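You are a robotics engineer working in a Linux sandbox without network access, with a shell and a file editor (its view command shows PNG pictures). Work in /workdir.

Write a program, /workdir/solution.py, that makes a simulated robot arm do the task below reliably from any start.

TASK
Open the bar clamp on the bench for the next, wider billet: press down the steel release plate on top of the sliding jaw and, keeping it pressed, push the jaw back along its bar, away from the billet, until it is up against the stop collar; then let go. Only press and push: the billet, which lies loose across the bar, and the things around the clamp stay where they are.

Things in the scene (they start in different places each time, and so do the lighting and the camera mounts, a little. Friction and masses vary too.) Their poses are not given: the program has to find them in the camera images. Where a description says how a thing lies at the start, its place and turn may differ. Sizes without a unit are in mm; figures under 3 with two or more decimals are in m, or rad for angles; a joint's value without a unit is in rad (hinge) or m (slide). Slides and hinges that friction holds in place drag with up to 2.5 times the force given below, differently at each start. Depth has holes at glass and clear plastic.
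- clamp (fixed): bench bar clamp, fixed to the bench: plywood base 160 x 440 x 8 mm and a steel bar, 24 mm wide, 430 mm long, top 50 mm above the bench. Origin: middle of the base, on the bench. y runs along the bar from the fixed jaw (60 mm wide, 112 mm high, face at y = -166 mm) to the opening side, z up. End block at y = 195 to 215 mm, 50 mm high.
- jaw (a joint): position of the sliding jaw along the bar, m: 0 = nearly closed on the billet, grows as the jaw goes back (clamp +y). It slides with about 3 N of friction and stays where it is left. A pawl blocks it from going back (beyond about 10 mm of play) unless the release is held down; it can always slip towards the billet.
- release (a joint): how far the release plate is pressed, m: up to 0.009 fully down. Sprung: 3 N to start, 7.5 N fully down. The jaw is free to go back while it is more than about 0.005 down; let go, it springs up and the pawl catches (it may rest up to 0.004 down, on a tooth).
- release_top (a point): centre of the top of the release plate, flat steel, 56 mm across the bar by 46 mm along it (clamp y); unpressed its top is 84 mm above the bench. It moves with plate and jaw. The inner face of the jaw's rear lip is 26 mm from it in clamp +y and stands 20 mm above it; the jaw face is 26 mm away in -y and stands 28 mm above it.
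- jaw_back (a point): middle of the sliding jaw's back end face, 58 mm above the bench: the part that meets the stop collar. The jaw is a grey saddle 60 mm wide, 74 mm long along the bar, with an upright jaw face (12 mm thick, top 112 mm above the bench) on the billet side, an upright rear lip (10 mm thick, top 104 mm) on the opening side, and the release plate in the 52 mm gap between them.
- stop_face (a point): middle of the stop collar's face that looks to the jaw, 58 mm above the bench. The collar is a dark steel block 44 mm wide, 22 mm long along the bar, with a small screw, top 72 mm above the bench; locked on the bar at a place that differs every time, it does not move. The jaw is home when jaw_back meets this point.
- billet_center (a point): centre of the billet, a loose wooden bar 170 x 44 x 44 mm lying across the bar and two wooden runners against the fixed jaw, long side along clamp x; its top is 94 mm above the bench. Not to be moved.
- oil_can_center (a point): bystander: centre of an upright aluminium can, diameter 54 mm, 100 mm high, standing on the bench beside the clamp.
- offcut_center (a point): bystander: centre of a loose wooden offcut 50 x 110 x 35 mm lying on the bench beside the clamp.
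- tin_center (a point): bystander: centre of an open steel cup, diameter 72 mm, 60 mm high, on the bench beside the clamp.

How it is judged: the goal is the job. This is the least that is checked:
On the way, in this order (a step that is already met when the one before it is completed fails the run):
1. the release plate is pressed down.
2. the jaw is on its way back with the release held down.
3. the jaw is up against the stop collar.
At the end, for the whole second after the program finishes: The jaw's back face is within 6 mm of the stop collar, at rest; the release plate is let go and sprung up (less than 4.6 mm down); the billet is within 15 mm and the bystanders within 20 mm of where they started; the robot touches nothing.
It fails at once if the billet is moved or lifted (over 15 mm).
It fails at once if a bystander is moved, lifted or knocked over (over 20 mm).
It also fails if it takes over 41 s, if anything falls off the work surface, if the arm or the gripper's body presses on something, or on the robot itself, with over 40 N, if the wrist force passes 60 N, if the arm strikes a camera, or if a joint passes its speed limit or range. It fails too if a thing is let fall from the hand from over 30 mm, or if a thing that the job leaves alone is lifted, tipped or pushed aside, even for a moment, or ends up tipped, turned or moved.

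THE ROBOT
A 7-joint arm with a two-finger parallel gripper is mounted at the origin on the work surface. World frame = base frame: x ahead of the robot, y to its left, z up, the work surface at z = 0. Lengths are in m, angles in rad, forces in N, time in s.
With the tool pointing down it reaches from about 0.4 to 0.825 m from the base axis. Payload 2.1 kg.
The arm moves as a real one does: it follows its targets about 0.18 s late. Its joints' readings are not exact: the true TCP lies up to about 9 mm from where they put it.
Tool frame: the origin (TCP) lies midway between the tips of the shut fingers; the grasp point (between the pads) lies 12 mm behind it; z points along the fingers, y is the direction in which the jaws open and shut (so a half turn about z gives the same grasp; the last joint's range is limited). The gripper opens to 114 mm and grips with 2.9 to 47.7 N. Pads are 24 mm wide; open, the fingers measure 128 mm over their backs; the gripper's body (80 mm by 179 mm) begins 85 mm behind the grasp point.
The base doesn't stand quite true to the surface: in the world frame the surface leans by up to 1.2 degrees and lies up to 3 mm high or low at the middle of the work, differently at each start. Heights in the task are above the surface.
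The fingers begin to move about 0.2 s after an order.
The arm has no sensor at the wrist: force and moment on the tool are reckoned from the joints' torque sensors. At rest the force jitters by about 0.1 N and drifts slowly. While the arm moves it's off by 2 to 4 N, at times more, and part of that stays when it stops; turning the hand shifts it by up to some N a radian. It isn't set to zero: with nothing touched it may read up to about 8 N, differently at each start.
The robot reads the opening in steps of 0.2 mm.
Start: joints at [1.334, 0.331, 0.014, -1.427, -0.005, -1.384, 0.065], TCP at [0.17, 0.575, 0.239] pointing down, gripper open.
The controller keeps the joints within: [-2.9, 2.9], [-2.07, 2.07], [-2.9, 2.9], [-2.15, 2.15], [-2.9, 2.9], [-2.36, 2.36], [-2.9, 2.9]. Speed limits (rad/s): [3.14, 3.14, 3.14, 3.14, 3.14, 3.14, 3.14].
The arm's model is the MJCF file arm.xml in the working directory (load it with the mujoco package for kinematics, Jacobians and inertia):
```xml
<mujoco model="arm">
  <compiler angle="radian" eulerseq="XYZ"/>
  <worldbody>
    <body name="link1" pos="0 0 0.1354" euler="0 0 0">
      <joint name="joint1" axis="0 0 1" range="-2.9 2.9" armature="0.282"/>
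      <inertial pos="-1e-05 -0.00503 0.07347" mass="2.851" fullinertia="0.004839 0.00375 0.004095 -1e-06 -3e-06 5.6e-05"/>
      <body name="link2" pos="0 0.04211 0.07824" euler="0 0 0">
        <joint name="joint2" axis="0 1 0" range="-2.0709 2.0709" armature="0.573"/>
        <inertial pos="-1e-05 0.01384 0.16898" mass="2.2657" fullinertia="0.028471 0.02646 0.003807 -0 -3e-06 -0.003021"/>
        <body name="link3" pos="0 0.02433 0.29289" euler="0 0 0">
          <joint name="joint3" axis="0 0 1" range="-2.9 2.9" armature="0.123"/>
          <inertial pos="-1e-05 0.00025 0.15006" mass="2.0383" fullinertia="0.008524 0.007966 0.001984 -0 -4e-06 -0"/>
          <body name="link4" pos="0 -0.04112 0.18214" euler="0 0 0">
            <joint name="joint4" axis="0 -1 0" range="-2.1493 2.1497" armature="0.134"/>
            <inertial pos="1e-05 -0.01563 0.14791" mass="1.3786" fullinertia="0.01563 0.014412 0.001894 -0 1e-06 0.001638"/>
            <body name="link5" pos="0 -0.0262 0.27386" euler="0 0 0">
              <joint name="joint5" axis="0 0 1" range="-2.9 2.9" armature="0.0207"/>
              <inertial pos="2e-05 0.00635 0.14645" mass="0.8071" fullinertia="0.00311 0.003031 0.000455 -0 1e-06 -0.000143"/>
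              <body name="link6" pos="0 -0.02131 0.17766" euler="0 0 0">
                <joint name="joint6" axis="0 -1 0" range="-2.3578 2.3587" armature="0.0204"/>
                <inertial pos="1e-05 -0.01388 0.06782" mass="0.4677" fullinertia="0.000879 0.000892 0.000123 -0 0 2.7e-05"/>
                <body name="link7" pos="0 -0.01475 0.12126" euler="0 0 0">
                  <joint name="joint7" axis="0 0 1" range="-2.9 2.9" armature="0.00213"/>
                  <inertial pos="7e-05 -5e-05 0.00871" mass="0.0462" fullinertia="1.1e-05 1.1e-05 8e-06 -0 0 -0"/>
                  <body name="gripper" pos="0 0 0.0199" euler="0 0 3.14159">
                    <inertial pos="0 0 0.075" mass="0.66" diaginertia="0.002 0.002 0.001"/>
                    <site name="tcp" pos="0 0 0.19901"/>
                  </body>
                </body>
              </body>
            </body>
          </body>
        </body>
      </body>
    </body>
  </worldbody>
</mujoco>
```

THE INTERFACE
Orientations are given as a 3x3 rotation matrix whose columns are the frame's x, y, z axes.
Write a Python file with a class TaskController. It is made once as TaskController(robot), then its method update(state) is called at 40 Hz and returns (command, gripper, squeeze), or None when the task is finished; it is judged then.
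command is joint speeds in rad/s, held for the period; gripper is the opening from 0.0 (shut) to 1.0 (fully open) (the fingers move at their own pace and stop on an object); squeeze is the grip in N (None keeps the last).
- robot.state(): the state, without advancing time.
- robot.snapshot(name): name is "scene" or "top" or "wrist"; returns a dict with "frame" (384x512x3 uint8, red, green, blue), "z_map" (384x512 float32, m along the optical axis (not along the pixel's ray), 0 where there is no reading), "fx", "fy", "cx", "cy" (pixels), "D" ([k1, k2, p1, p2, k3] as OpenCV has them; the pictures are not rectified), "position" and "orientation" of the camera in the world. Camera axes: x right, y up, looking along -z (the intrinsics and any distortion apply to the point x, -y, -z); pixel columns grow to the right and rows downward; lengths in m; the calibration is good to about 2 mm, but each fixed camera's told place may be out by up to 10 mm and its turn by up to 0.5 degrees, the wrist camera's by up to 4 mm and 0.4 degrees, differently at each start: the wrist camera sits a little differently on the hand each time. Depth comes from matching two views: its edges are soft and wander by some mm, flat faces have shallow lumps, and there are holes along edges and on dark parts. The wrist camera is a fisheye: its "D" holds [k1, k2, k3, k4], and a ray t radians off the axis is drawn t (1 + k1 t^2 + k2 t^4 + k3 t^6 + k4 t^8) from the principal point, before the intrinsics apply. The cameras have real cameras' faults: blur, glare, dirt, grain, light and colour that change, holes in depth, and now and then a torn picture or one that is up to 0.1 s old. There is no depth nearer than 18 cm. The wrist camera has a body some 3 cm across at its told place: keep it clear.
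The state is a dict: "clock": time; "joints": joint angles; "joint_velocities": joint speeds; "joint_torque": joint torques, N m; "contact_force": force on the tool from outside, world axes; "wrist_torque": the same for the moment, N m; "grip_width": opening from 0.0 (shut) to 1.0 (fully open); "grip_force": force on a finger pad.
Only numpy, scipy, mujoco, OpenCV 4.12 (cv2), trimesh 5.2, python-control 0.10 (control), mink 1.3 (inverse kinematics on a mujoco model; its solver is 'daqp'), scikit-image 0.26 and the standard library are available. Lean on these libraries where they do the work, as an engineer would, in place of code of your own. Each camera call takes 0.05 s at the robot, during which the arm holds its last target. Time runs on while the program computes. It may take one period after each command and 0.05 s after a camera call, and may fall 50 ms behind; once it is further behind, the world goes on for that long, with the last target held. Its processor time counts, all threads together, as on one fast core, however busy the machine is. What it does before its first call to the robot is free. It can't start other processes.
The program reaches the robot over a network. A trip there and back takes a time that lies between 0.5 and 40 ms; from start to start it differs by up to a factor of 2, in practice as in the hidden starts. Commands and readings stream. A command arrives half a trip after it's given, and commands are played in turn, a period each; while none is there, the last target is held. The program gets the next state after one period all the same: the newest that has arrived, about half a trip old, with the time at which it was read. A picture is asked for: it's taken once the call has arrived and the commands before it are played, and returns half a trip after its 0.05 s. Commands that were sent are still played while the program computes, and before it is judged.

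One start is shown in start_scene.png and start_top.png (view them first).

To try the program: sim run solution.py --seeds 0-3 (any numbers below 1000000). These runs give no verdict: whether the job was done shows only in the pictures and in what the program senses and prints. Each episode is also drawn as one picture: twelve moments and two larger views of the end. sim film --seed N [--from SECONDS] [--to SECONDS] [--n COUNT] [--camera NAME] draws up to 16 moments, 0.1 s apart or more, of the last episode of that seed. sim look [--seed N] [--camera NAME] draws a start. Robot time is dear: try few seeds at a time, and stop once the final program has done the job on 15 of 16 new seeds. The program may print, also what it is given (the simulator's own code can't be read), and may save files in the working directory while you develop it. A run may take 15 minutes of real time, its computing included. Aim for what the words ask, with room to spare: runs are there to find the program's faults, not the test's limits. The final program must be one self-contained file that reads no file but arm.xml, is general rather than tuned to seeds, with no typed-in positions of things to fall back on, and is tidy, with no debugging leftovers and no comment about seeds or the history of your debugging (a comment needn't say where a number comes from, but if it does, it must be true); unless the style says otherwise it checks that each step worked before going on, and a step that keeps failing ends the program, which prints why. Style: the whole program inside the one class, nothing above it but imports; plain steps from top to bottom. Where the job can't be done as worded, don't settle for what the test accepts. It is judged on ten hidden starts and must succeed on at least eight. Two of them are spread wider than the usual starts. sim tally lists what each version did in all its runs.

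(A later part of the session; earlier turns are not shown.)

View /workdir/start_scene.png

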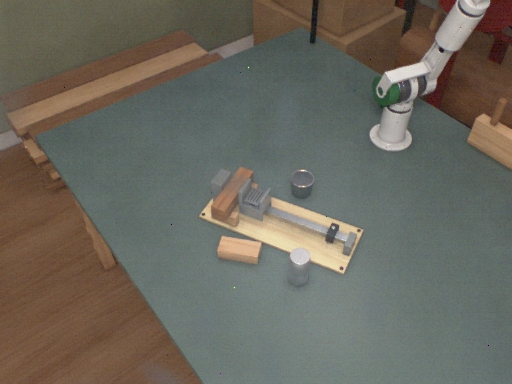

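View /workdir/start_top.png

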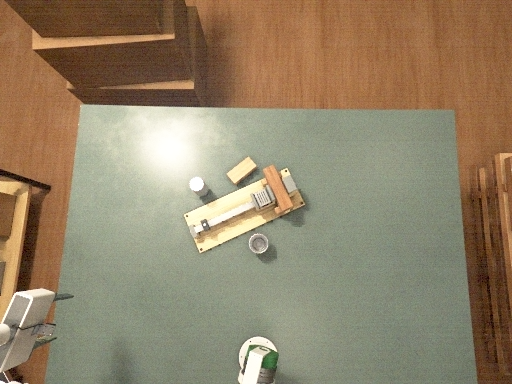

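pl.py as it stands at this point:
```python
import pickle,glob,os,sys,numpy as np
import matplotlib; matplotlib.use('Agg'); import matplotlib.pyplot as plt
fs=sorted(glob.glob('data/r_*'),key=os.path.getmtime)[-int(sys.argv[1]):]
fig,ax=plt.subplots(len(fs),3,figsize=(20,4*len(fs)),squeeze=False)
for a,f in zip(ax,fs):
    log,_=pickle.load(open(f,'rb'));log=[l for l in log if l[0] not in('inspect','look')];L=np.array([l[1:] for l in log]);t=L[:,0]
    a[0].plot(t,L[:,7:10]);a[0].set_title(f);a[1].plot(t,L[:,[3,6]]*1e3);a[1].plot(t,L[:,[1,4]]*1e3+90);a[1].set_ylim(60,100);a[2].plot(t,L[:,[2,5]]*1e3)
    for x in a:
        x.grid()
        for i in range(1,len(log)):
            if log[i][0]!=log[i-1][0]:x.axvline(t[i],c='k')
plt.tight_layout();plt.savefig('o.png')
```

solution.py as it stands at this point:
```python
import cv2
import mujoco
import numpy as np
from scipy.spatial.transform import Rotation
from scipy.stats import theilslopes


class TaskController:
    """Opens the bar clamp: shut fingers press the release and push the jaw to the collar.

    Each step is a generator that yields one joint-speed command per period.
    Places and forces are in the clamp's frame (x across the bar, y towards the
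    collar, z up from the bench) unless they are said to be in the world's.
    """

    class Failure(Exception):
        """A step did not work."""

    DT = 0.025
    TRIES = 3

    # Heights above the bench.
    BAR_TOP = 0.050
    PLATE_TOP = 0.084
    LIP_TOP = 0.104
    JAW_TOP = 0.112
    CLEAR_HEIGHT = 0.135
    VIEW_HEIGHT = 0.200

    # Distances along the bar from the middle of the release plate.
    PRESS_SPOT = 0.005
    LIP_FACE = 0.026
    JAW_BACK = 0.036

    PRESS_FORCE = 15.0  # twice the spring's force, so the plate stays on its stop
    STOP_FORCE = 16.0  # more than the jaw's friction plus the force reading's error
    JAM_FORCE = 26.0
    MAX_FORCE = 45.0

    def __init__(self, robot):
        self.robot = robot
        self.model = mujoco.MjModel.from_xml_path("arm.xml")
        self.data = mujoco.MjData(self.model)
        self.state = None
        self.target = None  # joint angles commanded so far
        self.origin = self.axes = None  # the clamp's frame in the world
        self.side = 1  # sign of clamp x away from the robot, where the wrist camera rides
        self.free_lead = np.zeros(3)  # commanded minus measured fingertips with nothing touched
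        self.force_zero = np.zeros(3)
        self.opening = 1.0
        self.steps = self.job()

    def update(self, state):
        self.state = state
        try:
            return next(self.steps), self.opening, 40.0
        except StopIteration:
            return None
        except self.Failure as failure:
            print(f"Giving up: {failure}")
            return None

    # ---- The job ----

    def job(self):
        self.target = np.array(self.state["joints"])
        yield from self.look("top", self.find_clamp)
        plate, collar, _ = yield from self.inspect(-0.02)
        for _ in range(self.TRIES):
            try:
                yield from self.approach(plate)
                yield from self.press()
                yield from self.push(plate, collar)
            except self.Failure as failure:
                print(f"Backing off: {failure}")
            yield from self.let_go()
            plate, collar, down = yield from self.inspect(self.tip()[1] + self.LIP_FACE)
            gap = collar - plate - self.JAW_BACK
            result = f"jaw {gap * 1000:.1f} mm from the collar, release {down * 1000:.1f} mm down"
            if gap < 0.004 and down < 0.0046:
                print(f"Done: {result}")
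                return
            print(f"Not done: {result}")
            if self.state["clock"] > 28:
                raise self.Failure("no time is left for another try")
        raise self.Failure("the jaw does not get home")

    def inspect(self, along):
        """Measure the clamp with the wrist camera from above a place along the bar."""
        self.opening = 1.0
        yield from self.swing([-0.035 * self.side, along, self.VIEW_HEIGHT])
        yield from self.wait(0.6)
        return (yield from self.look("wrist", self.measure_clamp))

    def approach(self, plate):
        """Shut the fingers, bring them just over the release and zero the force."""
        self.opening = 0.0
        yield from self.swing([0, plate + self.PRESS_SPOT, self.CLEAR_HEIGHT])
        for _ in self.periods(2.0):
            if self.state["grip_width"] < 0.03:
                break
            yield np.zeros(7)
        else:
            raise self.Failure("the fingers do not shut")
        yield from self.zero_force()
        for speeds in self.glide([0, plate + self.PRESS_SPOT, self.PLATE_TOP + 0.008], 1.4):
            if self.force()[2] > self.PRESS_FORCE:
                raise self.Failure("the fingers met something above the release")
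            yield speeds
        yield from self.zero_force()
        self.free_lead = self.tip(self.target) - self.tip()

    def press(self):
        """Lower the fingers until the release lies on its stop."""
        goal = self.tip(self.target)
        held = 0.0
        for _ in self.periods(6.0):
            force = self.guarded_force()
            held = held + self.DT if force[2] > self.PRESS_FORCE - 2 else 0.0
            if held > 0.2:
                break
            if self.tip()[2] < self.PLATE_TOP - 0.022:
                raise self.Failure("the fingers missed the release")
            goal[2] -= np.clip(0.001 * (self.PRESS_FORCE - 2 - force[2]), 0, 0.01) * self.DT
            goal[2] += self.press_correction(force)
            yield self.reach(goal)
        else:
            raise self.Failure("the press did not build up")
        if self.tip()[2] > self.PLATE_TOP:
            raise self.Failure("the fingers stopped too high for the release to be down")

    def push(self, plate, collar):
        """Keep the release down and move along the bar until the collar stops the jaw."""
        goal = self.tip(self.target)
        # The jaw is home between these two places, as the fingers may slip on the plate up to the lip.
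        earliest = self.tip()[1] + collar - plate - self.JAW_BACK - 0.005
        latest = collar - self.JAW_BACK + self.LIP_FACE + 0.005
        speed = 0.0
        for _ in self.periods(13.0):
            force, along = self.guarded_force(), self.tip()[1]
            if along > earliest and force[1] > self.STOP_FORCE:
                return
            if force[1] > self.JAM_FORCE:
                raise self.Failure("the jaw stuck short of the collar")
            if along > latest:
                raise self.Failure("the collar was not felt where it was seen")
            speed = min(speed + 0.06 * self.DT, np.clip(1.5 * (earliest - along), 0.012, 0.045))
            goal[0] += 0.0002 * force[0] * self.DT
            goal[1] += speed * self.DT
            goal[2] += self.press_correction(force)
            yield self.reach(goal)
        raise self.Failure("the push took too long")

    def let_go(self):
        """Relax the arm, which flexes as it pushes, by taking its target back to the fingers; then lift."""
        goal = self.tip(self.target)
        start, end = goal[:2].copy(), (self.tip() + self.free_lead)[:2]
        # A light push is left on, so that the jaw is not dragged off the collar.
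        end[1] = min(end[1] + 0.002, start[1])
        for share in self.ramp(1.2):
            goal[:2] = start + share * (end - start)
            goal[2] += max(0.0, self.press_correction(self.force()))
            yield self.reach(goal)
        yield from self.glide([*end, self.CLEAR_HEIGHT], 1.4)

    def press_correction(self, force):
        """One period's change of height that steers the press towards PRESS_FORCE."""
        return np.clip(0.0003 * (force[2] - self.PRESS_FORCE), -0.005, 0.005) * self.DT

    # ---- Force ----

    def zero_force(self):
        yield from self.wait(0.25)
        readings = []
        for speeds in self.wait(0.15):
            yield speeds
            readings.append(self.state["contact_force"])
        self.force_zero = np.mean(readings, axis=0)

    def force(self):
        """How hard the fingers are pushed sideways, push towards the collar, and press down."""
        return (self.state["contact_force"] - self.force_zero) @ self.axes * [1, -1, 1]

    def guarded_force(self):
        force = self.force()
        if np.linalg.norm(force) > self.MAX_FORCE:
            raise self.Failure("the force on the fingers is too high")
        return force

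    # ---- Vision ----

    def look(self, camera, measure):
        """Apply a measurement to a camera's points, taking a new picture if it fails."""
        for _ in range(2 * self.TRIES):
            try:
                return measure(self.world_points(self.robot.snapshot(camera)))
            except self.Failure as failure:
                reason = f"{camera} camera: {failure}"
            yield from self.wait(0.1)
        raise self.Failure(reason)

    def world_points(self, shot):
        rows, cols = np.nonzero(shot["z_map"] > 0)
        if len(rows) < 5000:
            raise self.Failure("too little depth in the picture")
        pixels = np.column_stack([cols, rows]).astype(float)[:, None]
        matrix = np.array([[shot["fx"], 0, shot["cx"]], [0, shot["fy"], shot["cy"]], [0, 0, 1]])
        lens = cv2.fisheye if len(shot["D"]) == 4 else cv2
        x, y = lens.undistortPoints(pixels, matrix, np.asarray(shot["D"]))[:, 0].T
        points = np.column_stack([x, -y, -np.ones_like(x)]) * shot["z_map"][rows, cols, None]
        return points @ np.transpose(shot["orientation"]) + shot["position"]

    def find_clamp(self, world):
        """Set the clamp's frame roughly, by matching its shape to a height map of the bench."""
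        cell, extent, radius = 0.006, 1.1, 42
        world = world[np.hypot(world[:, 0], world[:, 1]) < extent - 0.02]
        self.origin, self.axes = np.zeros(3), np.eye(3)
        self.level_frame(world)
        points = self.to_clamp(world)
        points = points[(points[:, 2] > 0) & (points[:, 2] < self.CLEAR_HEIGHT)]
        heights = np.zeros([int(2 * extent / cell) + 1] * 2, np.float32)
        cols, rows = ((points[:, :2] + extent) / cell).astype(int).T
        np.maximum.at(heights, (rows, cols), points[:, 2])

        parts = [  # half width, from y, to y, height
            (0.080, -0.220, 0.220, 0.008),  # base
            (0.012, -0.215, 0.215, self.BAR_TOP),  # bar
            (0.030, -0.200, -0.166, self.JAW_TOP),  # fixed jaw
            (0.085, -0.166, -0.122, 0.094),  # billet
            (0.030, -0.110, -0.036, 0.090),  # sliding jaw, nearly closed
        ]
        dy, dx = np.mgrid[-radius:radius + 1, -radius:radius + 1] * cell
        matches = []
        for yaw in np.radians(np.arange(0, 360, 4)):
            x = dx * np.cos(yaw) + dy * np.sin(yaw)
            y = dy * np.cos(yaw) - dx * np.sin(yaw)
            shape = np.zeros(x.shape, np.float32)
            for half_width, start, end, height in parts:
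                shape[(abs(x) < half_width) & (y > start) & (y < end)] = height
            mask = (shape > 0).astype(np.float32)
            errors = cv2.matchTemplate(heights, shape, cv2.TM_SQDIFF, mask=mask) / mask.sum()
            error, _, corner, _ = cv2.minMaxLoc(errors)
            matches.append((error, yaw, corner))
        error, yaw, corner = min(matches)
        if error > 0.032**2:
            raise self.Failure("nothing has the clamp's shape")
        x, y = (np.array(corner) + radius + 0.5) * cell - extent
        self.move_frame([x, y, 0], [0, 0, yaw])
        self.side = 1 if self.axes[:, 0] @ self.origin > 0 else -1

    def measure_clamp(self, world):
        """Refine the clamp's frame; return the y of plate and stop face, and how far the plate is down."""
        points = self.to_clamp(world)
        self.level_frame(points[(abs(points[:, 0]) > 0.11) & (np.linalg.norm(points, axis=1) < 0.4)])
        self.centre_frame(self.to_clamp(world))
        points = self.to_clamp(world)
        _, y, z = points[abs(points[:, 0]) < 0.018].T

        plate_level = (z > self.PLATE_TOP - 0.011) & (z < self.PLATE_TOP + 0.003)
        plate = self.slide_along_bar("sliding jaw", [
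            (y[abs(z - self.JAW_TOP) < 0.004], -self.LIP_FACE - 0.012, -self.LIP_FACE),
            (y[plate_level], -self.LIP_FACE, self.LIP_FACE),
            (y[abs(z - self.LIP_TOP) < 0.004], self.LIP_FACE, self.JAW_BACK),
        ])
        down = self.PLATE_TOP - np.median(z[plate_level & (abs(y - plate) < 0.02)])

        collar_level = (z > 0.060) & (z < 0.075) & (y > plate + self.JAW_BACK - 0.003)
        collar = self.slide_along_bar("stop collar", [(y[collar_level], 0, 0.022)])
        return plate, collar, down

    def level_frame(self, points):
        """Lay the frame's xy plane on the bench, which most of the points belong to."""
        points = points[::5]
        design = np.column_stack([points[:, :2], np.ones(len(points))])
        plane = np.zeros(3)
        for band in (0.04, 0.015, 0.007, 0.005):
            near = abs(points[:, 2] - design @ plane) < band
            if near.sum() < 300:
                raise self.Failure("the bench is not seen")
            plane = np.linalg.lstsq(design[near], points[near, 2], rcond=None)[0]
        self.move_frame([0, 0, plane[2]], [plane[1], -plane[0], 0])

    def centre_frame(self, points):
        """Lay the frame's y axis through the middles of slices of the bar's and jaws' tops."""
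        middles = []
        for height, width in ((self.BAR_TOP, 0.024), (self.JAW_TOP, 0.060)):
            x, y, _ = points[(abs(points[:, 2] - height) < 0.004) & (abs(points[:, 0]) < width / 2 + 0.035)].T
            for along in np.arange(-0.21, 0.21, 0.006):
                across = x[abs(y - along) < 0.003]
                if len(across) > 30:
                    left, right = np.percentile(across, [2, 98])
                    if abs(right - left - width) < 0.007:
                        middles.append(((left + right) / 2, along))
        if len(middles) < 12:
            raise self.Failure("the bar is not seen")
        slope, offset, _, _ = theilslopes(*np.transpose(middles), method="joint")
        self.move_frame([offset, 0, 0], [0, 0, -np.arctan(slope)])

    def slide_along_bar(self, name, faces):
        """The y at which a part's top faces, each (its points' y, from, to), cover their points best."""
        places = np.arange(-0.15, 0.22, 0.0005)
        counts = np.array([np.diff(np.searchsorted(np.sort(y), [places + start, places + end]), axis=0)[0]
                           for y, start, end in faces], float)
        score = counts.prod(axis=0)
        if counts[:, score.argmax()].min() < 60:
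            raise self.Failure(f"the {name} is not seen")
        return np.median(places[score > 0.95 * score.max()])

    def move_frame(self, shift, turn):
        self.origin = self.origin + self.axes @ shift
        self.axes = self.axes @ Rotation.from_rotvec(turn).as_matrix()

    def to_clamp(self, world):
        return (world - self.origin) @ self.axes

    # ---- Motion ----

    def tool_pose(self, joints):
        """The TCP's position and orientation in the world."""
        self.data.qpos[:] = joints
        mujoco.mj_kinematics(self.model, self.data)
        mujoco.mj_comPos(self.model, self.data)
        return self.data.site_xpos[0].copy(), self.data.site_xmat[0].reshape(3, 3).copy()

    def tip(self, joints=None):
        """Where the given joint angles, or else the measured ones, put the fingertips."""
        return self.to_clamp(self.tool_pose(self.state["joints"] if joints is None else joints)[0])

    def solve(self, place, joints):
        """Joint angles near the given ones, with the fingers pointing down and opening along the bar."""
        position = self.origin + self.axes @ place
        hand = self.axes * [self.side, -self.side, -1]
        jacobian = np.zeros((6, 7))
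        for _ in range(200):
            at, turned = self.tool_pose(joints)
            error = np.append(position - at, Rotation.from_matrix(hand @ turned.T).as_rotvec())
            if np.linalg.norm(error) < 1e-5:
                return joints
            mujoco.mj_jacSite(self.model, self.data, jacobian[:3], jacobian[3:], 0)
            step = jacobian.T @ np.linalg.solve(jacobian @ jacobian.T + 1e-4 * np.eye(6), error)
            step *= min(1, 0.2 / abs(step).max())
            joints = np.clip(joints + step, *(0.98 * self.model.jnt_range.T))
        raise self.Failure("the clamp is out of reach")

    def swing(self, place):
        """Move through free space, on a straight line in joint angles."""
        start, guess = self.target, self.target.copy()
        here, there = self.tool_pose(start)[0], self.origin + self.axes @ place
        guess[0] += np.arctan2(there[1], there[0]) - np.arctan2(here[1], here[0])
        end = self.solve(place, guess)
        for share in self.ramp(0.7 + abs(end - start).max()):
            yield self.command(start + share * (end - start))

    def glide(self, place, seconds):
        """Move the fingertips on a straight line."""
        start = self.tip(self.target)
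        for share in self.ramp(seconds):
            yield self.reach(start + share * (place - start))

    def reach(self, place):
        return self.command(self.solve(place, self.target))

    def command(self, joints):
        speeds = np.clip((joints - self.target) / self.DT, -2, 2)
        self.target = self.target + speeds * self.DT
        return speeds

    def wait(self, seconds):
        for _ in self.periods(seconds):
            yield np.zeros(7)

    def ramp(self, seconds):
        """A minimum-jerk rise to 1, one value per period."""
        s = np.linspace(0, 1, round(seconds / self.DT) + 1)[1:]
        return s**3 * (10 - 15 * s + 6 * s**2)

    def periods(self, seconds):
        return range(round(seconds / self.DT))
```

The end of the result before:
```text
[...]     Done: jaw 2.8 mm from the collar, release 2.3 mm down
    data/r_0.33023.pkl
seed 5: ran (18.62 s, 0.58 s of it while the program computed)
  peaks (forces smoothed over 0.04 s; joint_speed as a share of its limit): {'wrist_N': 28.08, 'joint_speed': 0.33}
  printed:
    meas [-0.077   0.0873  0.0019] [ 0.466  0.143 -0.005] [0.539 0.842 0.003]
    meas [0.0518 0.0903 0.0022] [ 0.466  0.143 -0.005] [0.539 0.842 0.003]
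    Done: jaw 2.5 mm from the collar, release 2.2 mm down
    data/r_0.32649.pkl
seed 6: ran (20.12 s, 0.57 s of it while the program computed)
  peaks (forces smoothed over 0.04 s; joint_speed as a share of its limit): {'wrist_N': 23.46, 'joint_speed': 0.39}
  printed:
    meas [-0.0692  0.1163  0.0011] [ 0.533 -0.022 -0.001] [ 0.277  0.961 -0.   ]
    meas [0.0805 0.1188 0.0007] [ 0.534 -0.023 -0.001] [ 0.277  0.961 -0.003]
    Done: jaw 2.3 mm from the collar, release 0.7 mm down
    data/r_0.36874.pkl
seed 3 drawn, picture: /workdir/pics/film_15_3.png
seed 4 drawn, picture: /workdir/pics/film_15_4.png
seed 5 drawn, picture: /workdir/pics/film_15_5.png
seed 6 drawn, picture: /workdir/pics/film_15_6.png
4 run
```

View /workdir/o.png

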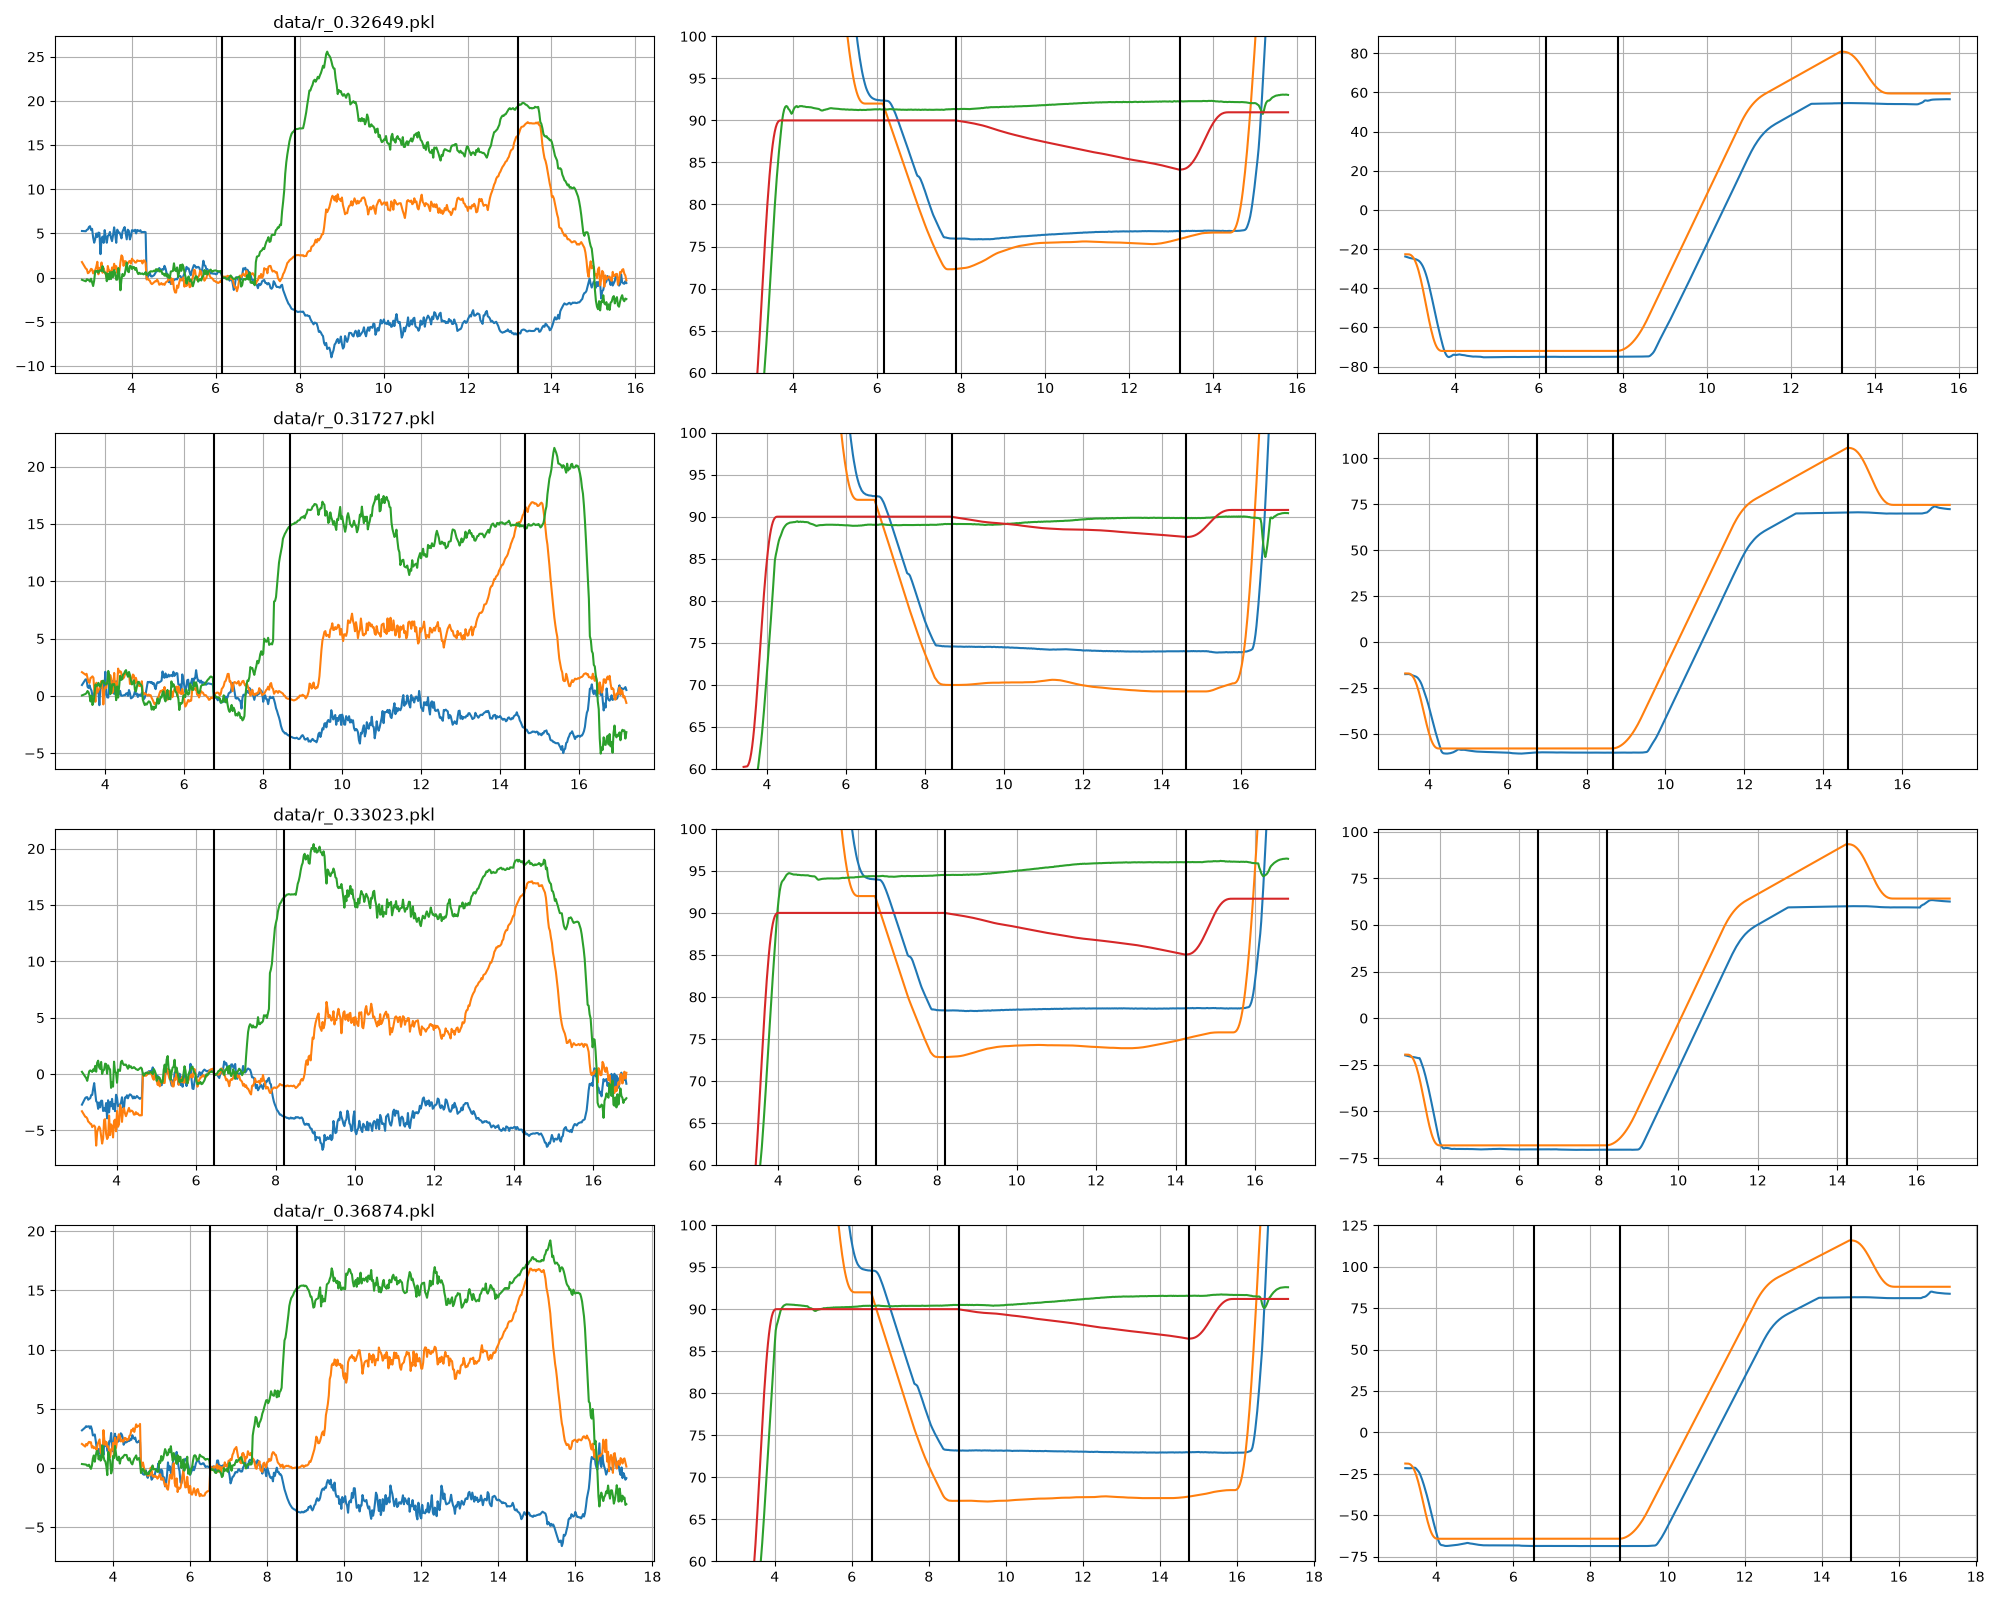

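```bash
cd /workdir; python - <<'E'
s=open('solution.py').read()
s=s.replace("self.inspect(self.tip()[1] + self.LIP_FACE)","self.inspect(self.tip()[1] + self.JAW_BACK + 0.01)")
s=s.replace('''        hand = self.axes * [self.side, -self.side, -1]
''','''        # Towards the edges of the arm's reach the hand leans, which keeps the wrist within it.
        radius = np.hypot(position[0], position[1])
        lean = 3 * (radius - np.clip(radius, 0.42, 0.77))
        tilt = Rotation.from_rotvec(lean / radius * np.cross(position, [0, 0, 1])).as_matrix()
        hand = tilt @ (self.axes * [self.side, -self.side, -1])
''')
open('solution.py','w').write(s)
E
cat solution.py tail.txt > dev.py
cat > reach.py <<'E'
import numpy as np
from solution import *
c=TaskController(None);bad=[];lo=1;n=0;vm=0;q4=0
for x in (.38,.42,.55,.7,.75):
  for y in (-.25,0,.25):
    for yaw in range(-180,180,30):
        c.origin=np.array([x,y,0]);c.axes=Rotation.from_euler('z',yaw,degrees=True).as_matrix();c.side=1 if c.axes[:,0]@c.origin>0 else -1
        c.target=np.array([1.334, 0.331, 0.014, -1.427, -0.005, -1.384, 0.065]);n+=1;k=0
        try:
            for v in c.swing([-.035*c.side,-.02,.2]): lo=min(lo,c.tip(c.target)[2]);vm=max(vm,abs(v).max())
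            k=1;list(c.swing([0,-.07,.135]));k=2;list(c.glide([0,-.07,.07],1));q4=min(q4,c.target[3]);list(c.glide([0,.13,.07],2));q4=min(q4,c.target[3]);k=3;list(c.swing([-.035*c.side,.13,.2]))
        except c.Failure: bad.append((x,y,yaw,k))
print(n,lo,vm,q4,bad)
E
python reach.py; sim run dev.py --seeds 7-10 && python pl.py 4
```

```text
180 0.19999382234332252 1.3886129653616086 -2.1053520878357928 [(0.38, -0.25, 0, 2), (0.38, -0.25, 30, 2), (0.38, 0, -120, 2), (0.38, 0, 0, 2), (0.38, 0, 30, 2), (0.38, 0, 60, 2), (0.38, 0, 90, 2), (0.38, 0.25, -60, 2), (0.38, 0.25, 60, 2), (0.38, 0.25, 90, 2), (0.38, 0.25, 120, 2), (0.42, -0.25, 30, 2), (0.42, 0, -120, 2), (0.42, 0, 30, 2), (0.42, 0, 60, 2), (0.42, 0, 90, 2), (0.42, 0.25, -60, 2), (0.42, 0.25, 90, 2), (0.42, 0.25, 120, 2), (0.55, 0, 90, 2)]
seed 7: ran (20.27 s, 0.57 s of it while the program computed)
  peaks (forces smoothed over 0.04 s; joint_speed as a share of its limit): {'wrist_N': 25.62, 'joint_speed': 0.35}
  printed:
    meas [-0.082   0.1328  0.0004] [ 0.562  0.117 -0.003] [0.549 0.836 0.008]
    meas [ 9.850e-02  1.355e-01 -1.000e-04] [ 0.564  0.115 -0.002] [0.549 0.836 0.008]
    Done: jaw 1.0 mm from the collar, release -0.1 mm down
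    data/r_0.29857.pkl
seed 8: ran (19.72 s, 0.55 s of it while the program computed)
  peaks (forces smoothed over 0.04 s; joint_speed as a share of its limit): {'wrist_N': 25.4, 'joint_speed': 0.35}
  printed:
    meas [-0.0747  0.0973  0.0007] [ 0.515  0.161 -0.005] [-0.232  0.973 -0.003]
    meas [0.0615 0.099  0.0017] [ 0.515  0.161 -0.005] [-0.23   0.973 -0.006]
    Done: jaw 1.5 mm from the collar, release 1.7 mm down
    data/r_0.35642.pkl
seed 9: ran (22.04 s, 0.58 s of it while the program computed)
  peaks (forces smoothed over 0.04 s; joint_speed as a share of its limit): {'wrist_N': 23.45, 'joint_speed': 0.42}
  printed:
    meas [-0.0692  0.1385  0.0007] [ 0.484 -0.089 -0.002] [-0.383  0.924  0.007]
    meas [0.1035 0.14   0.0031] [ 0.484 -0.089 -0.002] [-0.381  0.925  0.002]
    Done: jaw 0.5 mm from the collar, release 3.1 mm down
    data/r_0.34544.pkl
seed 10: ran (19.25 s, 0.57 s of it while the program computed)
  peaks (forces smoothed over 0.04 s; joint_speed as a share of its limit): {'wrist_N': 25.85, 'joint_speed': 0.4}
  printed:
    meas [-0.0715  0.073   0.0023] [ 0.634 -0.152 -0.01 ] [ 0.716  0.698 -0.007]
    meas [0.0368 0.075  0.0006] [ 0.635 -0.153 -0.01 ] [ 0.718  0.696 -0.008]
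    Done: jaw 2.3 mm from the collar, release 0.6 mm down
    data/r_0.36991.pkl
seed 7 drawn, picture: /workdir/pics/film_19_7.png
seed 8 drawn, picture: /workdir/pics/film_19_8.png
seed 9 drawn, picture: /workdir/pics/film_19_9.png
seed 10 drawn, picture: /workdir/pics/film_19_10.png
4 run
```

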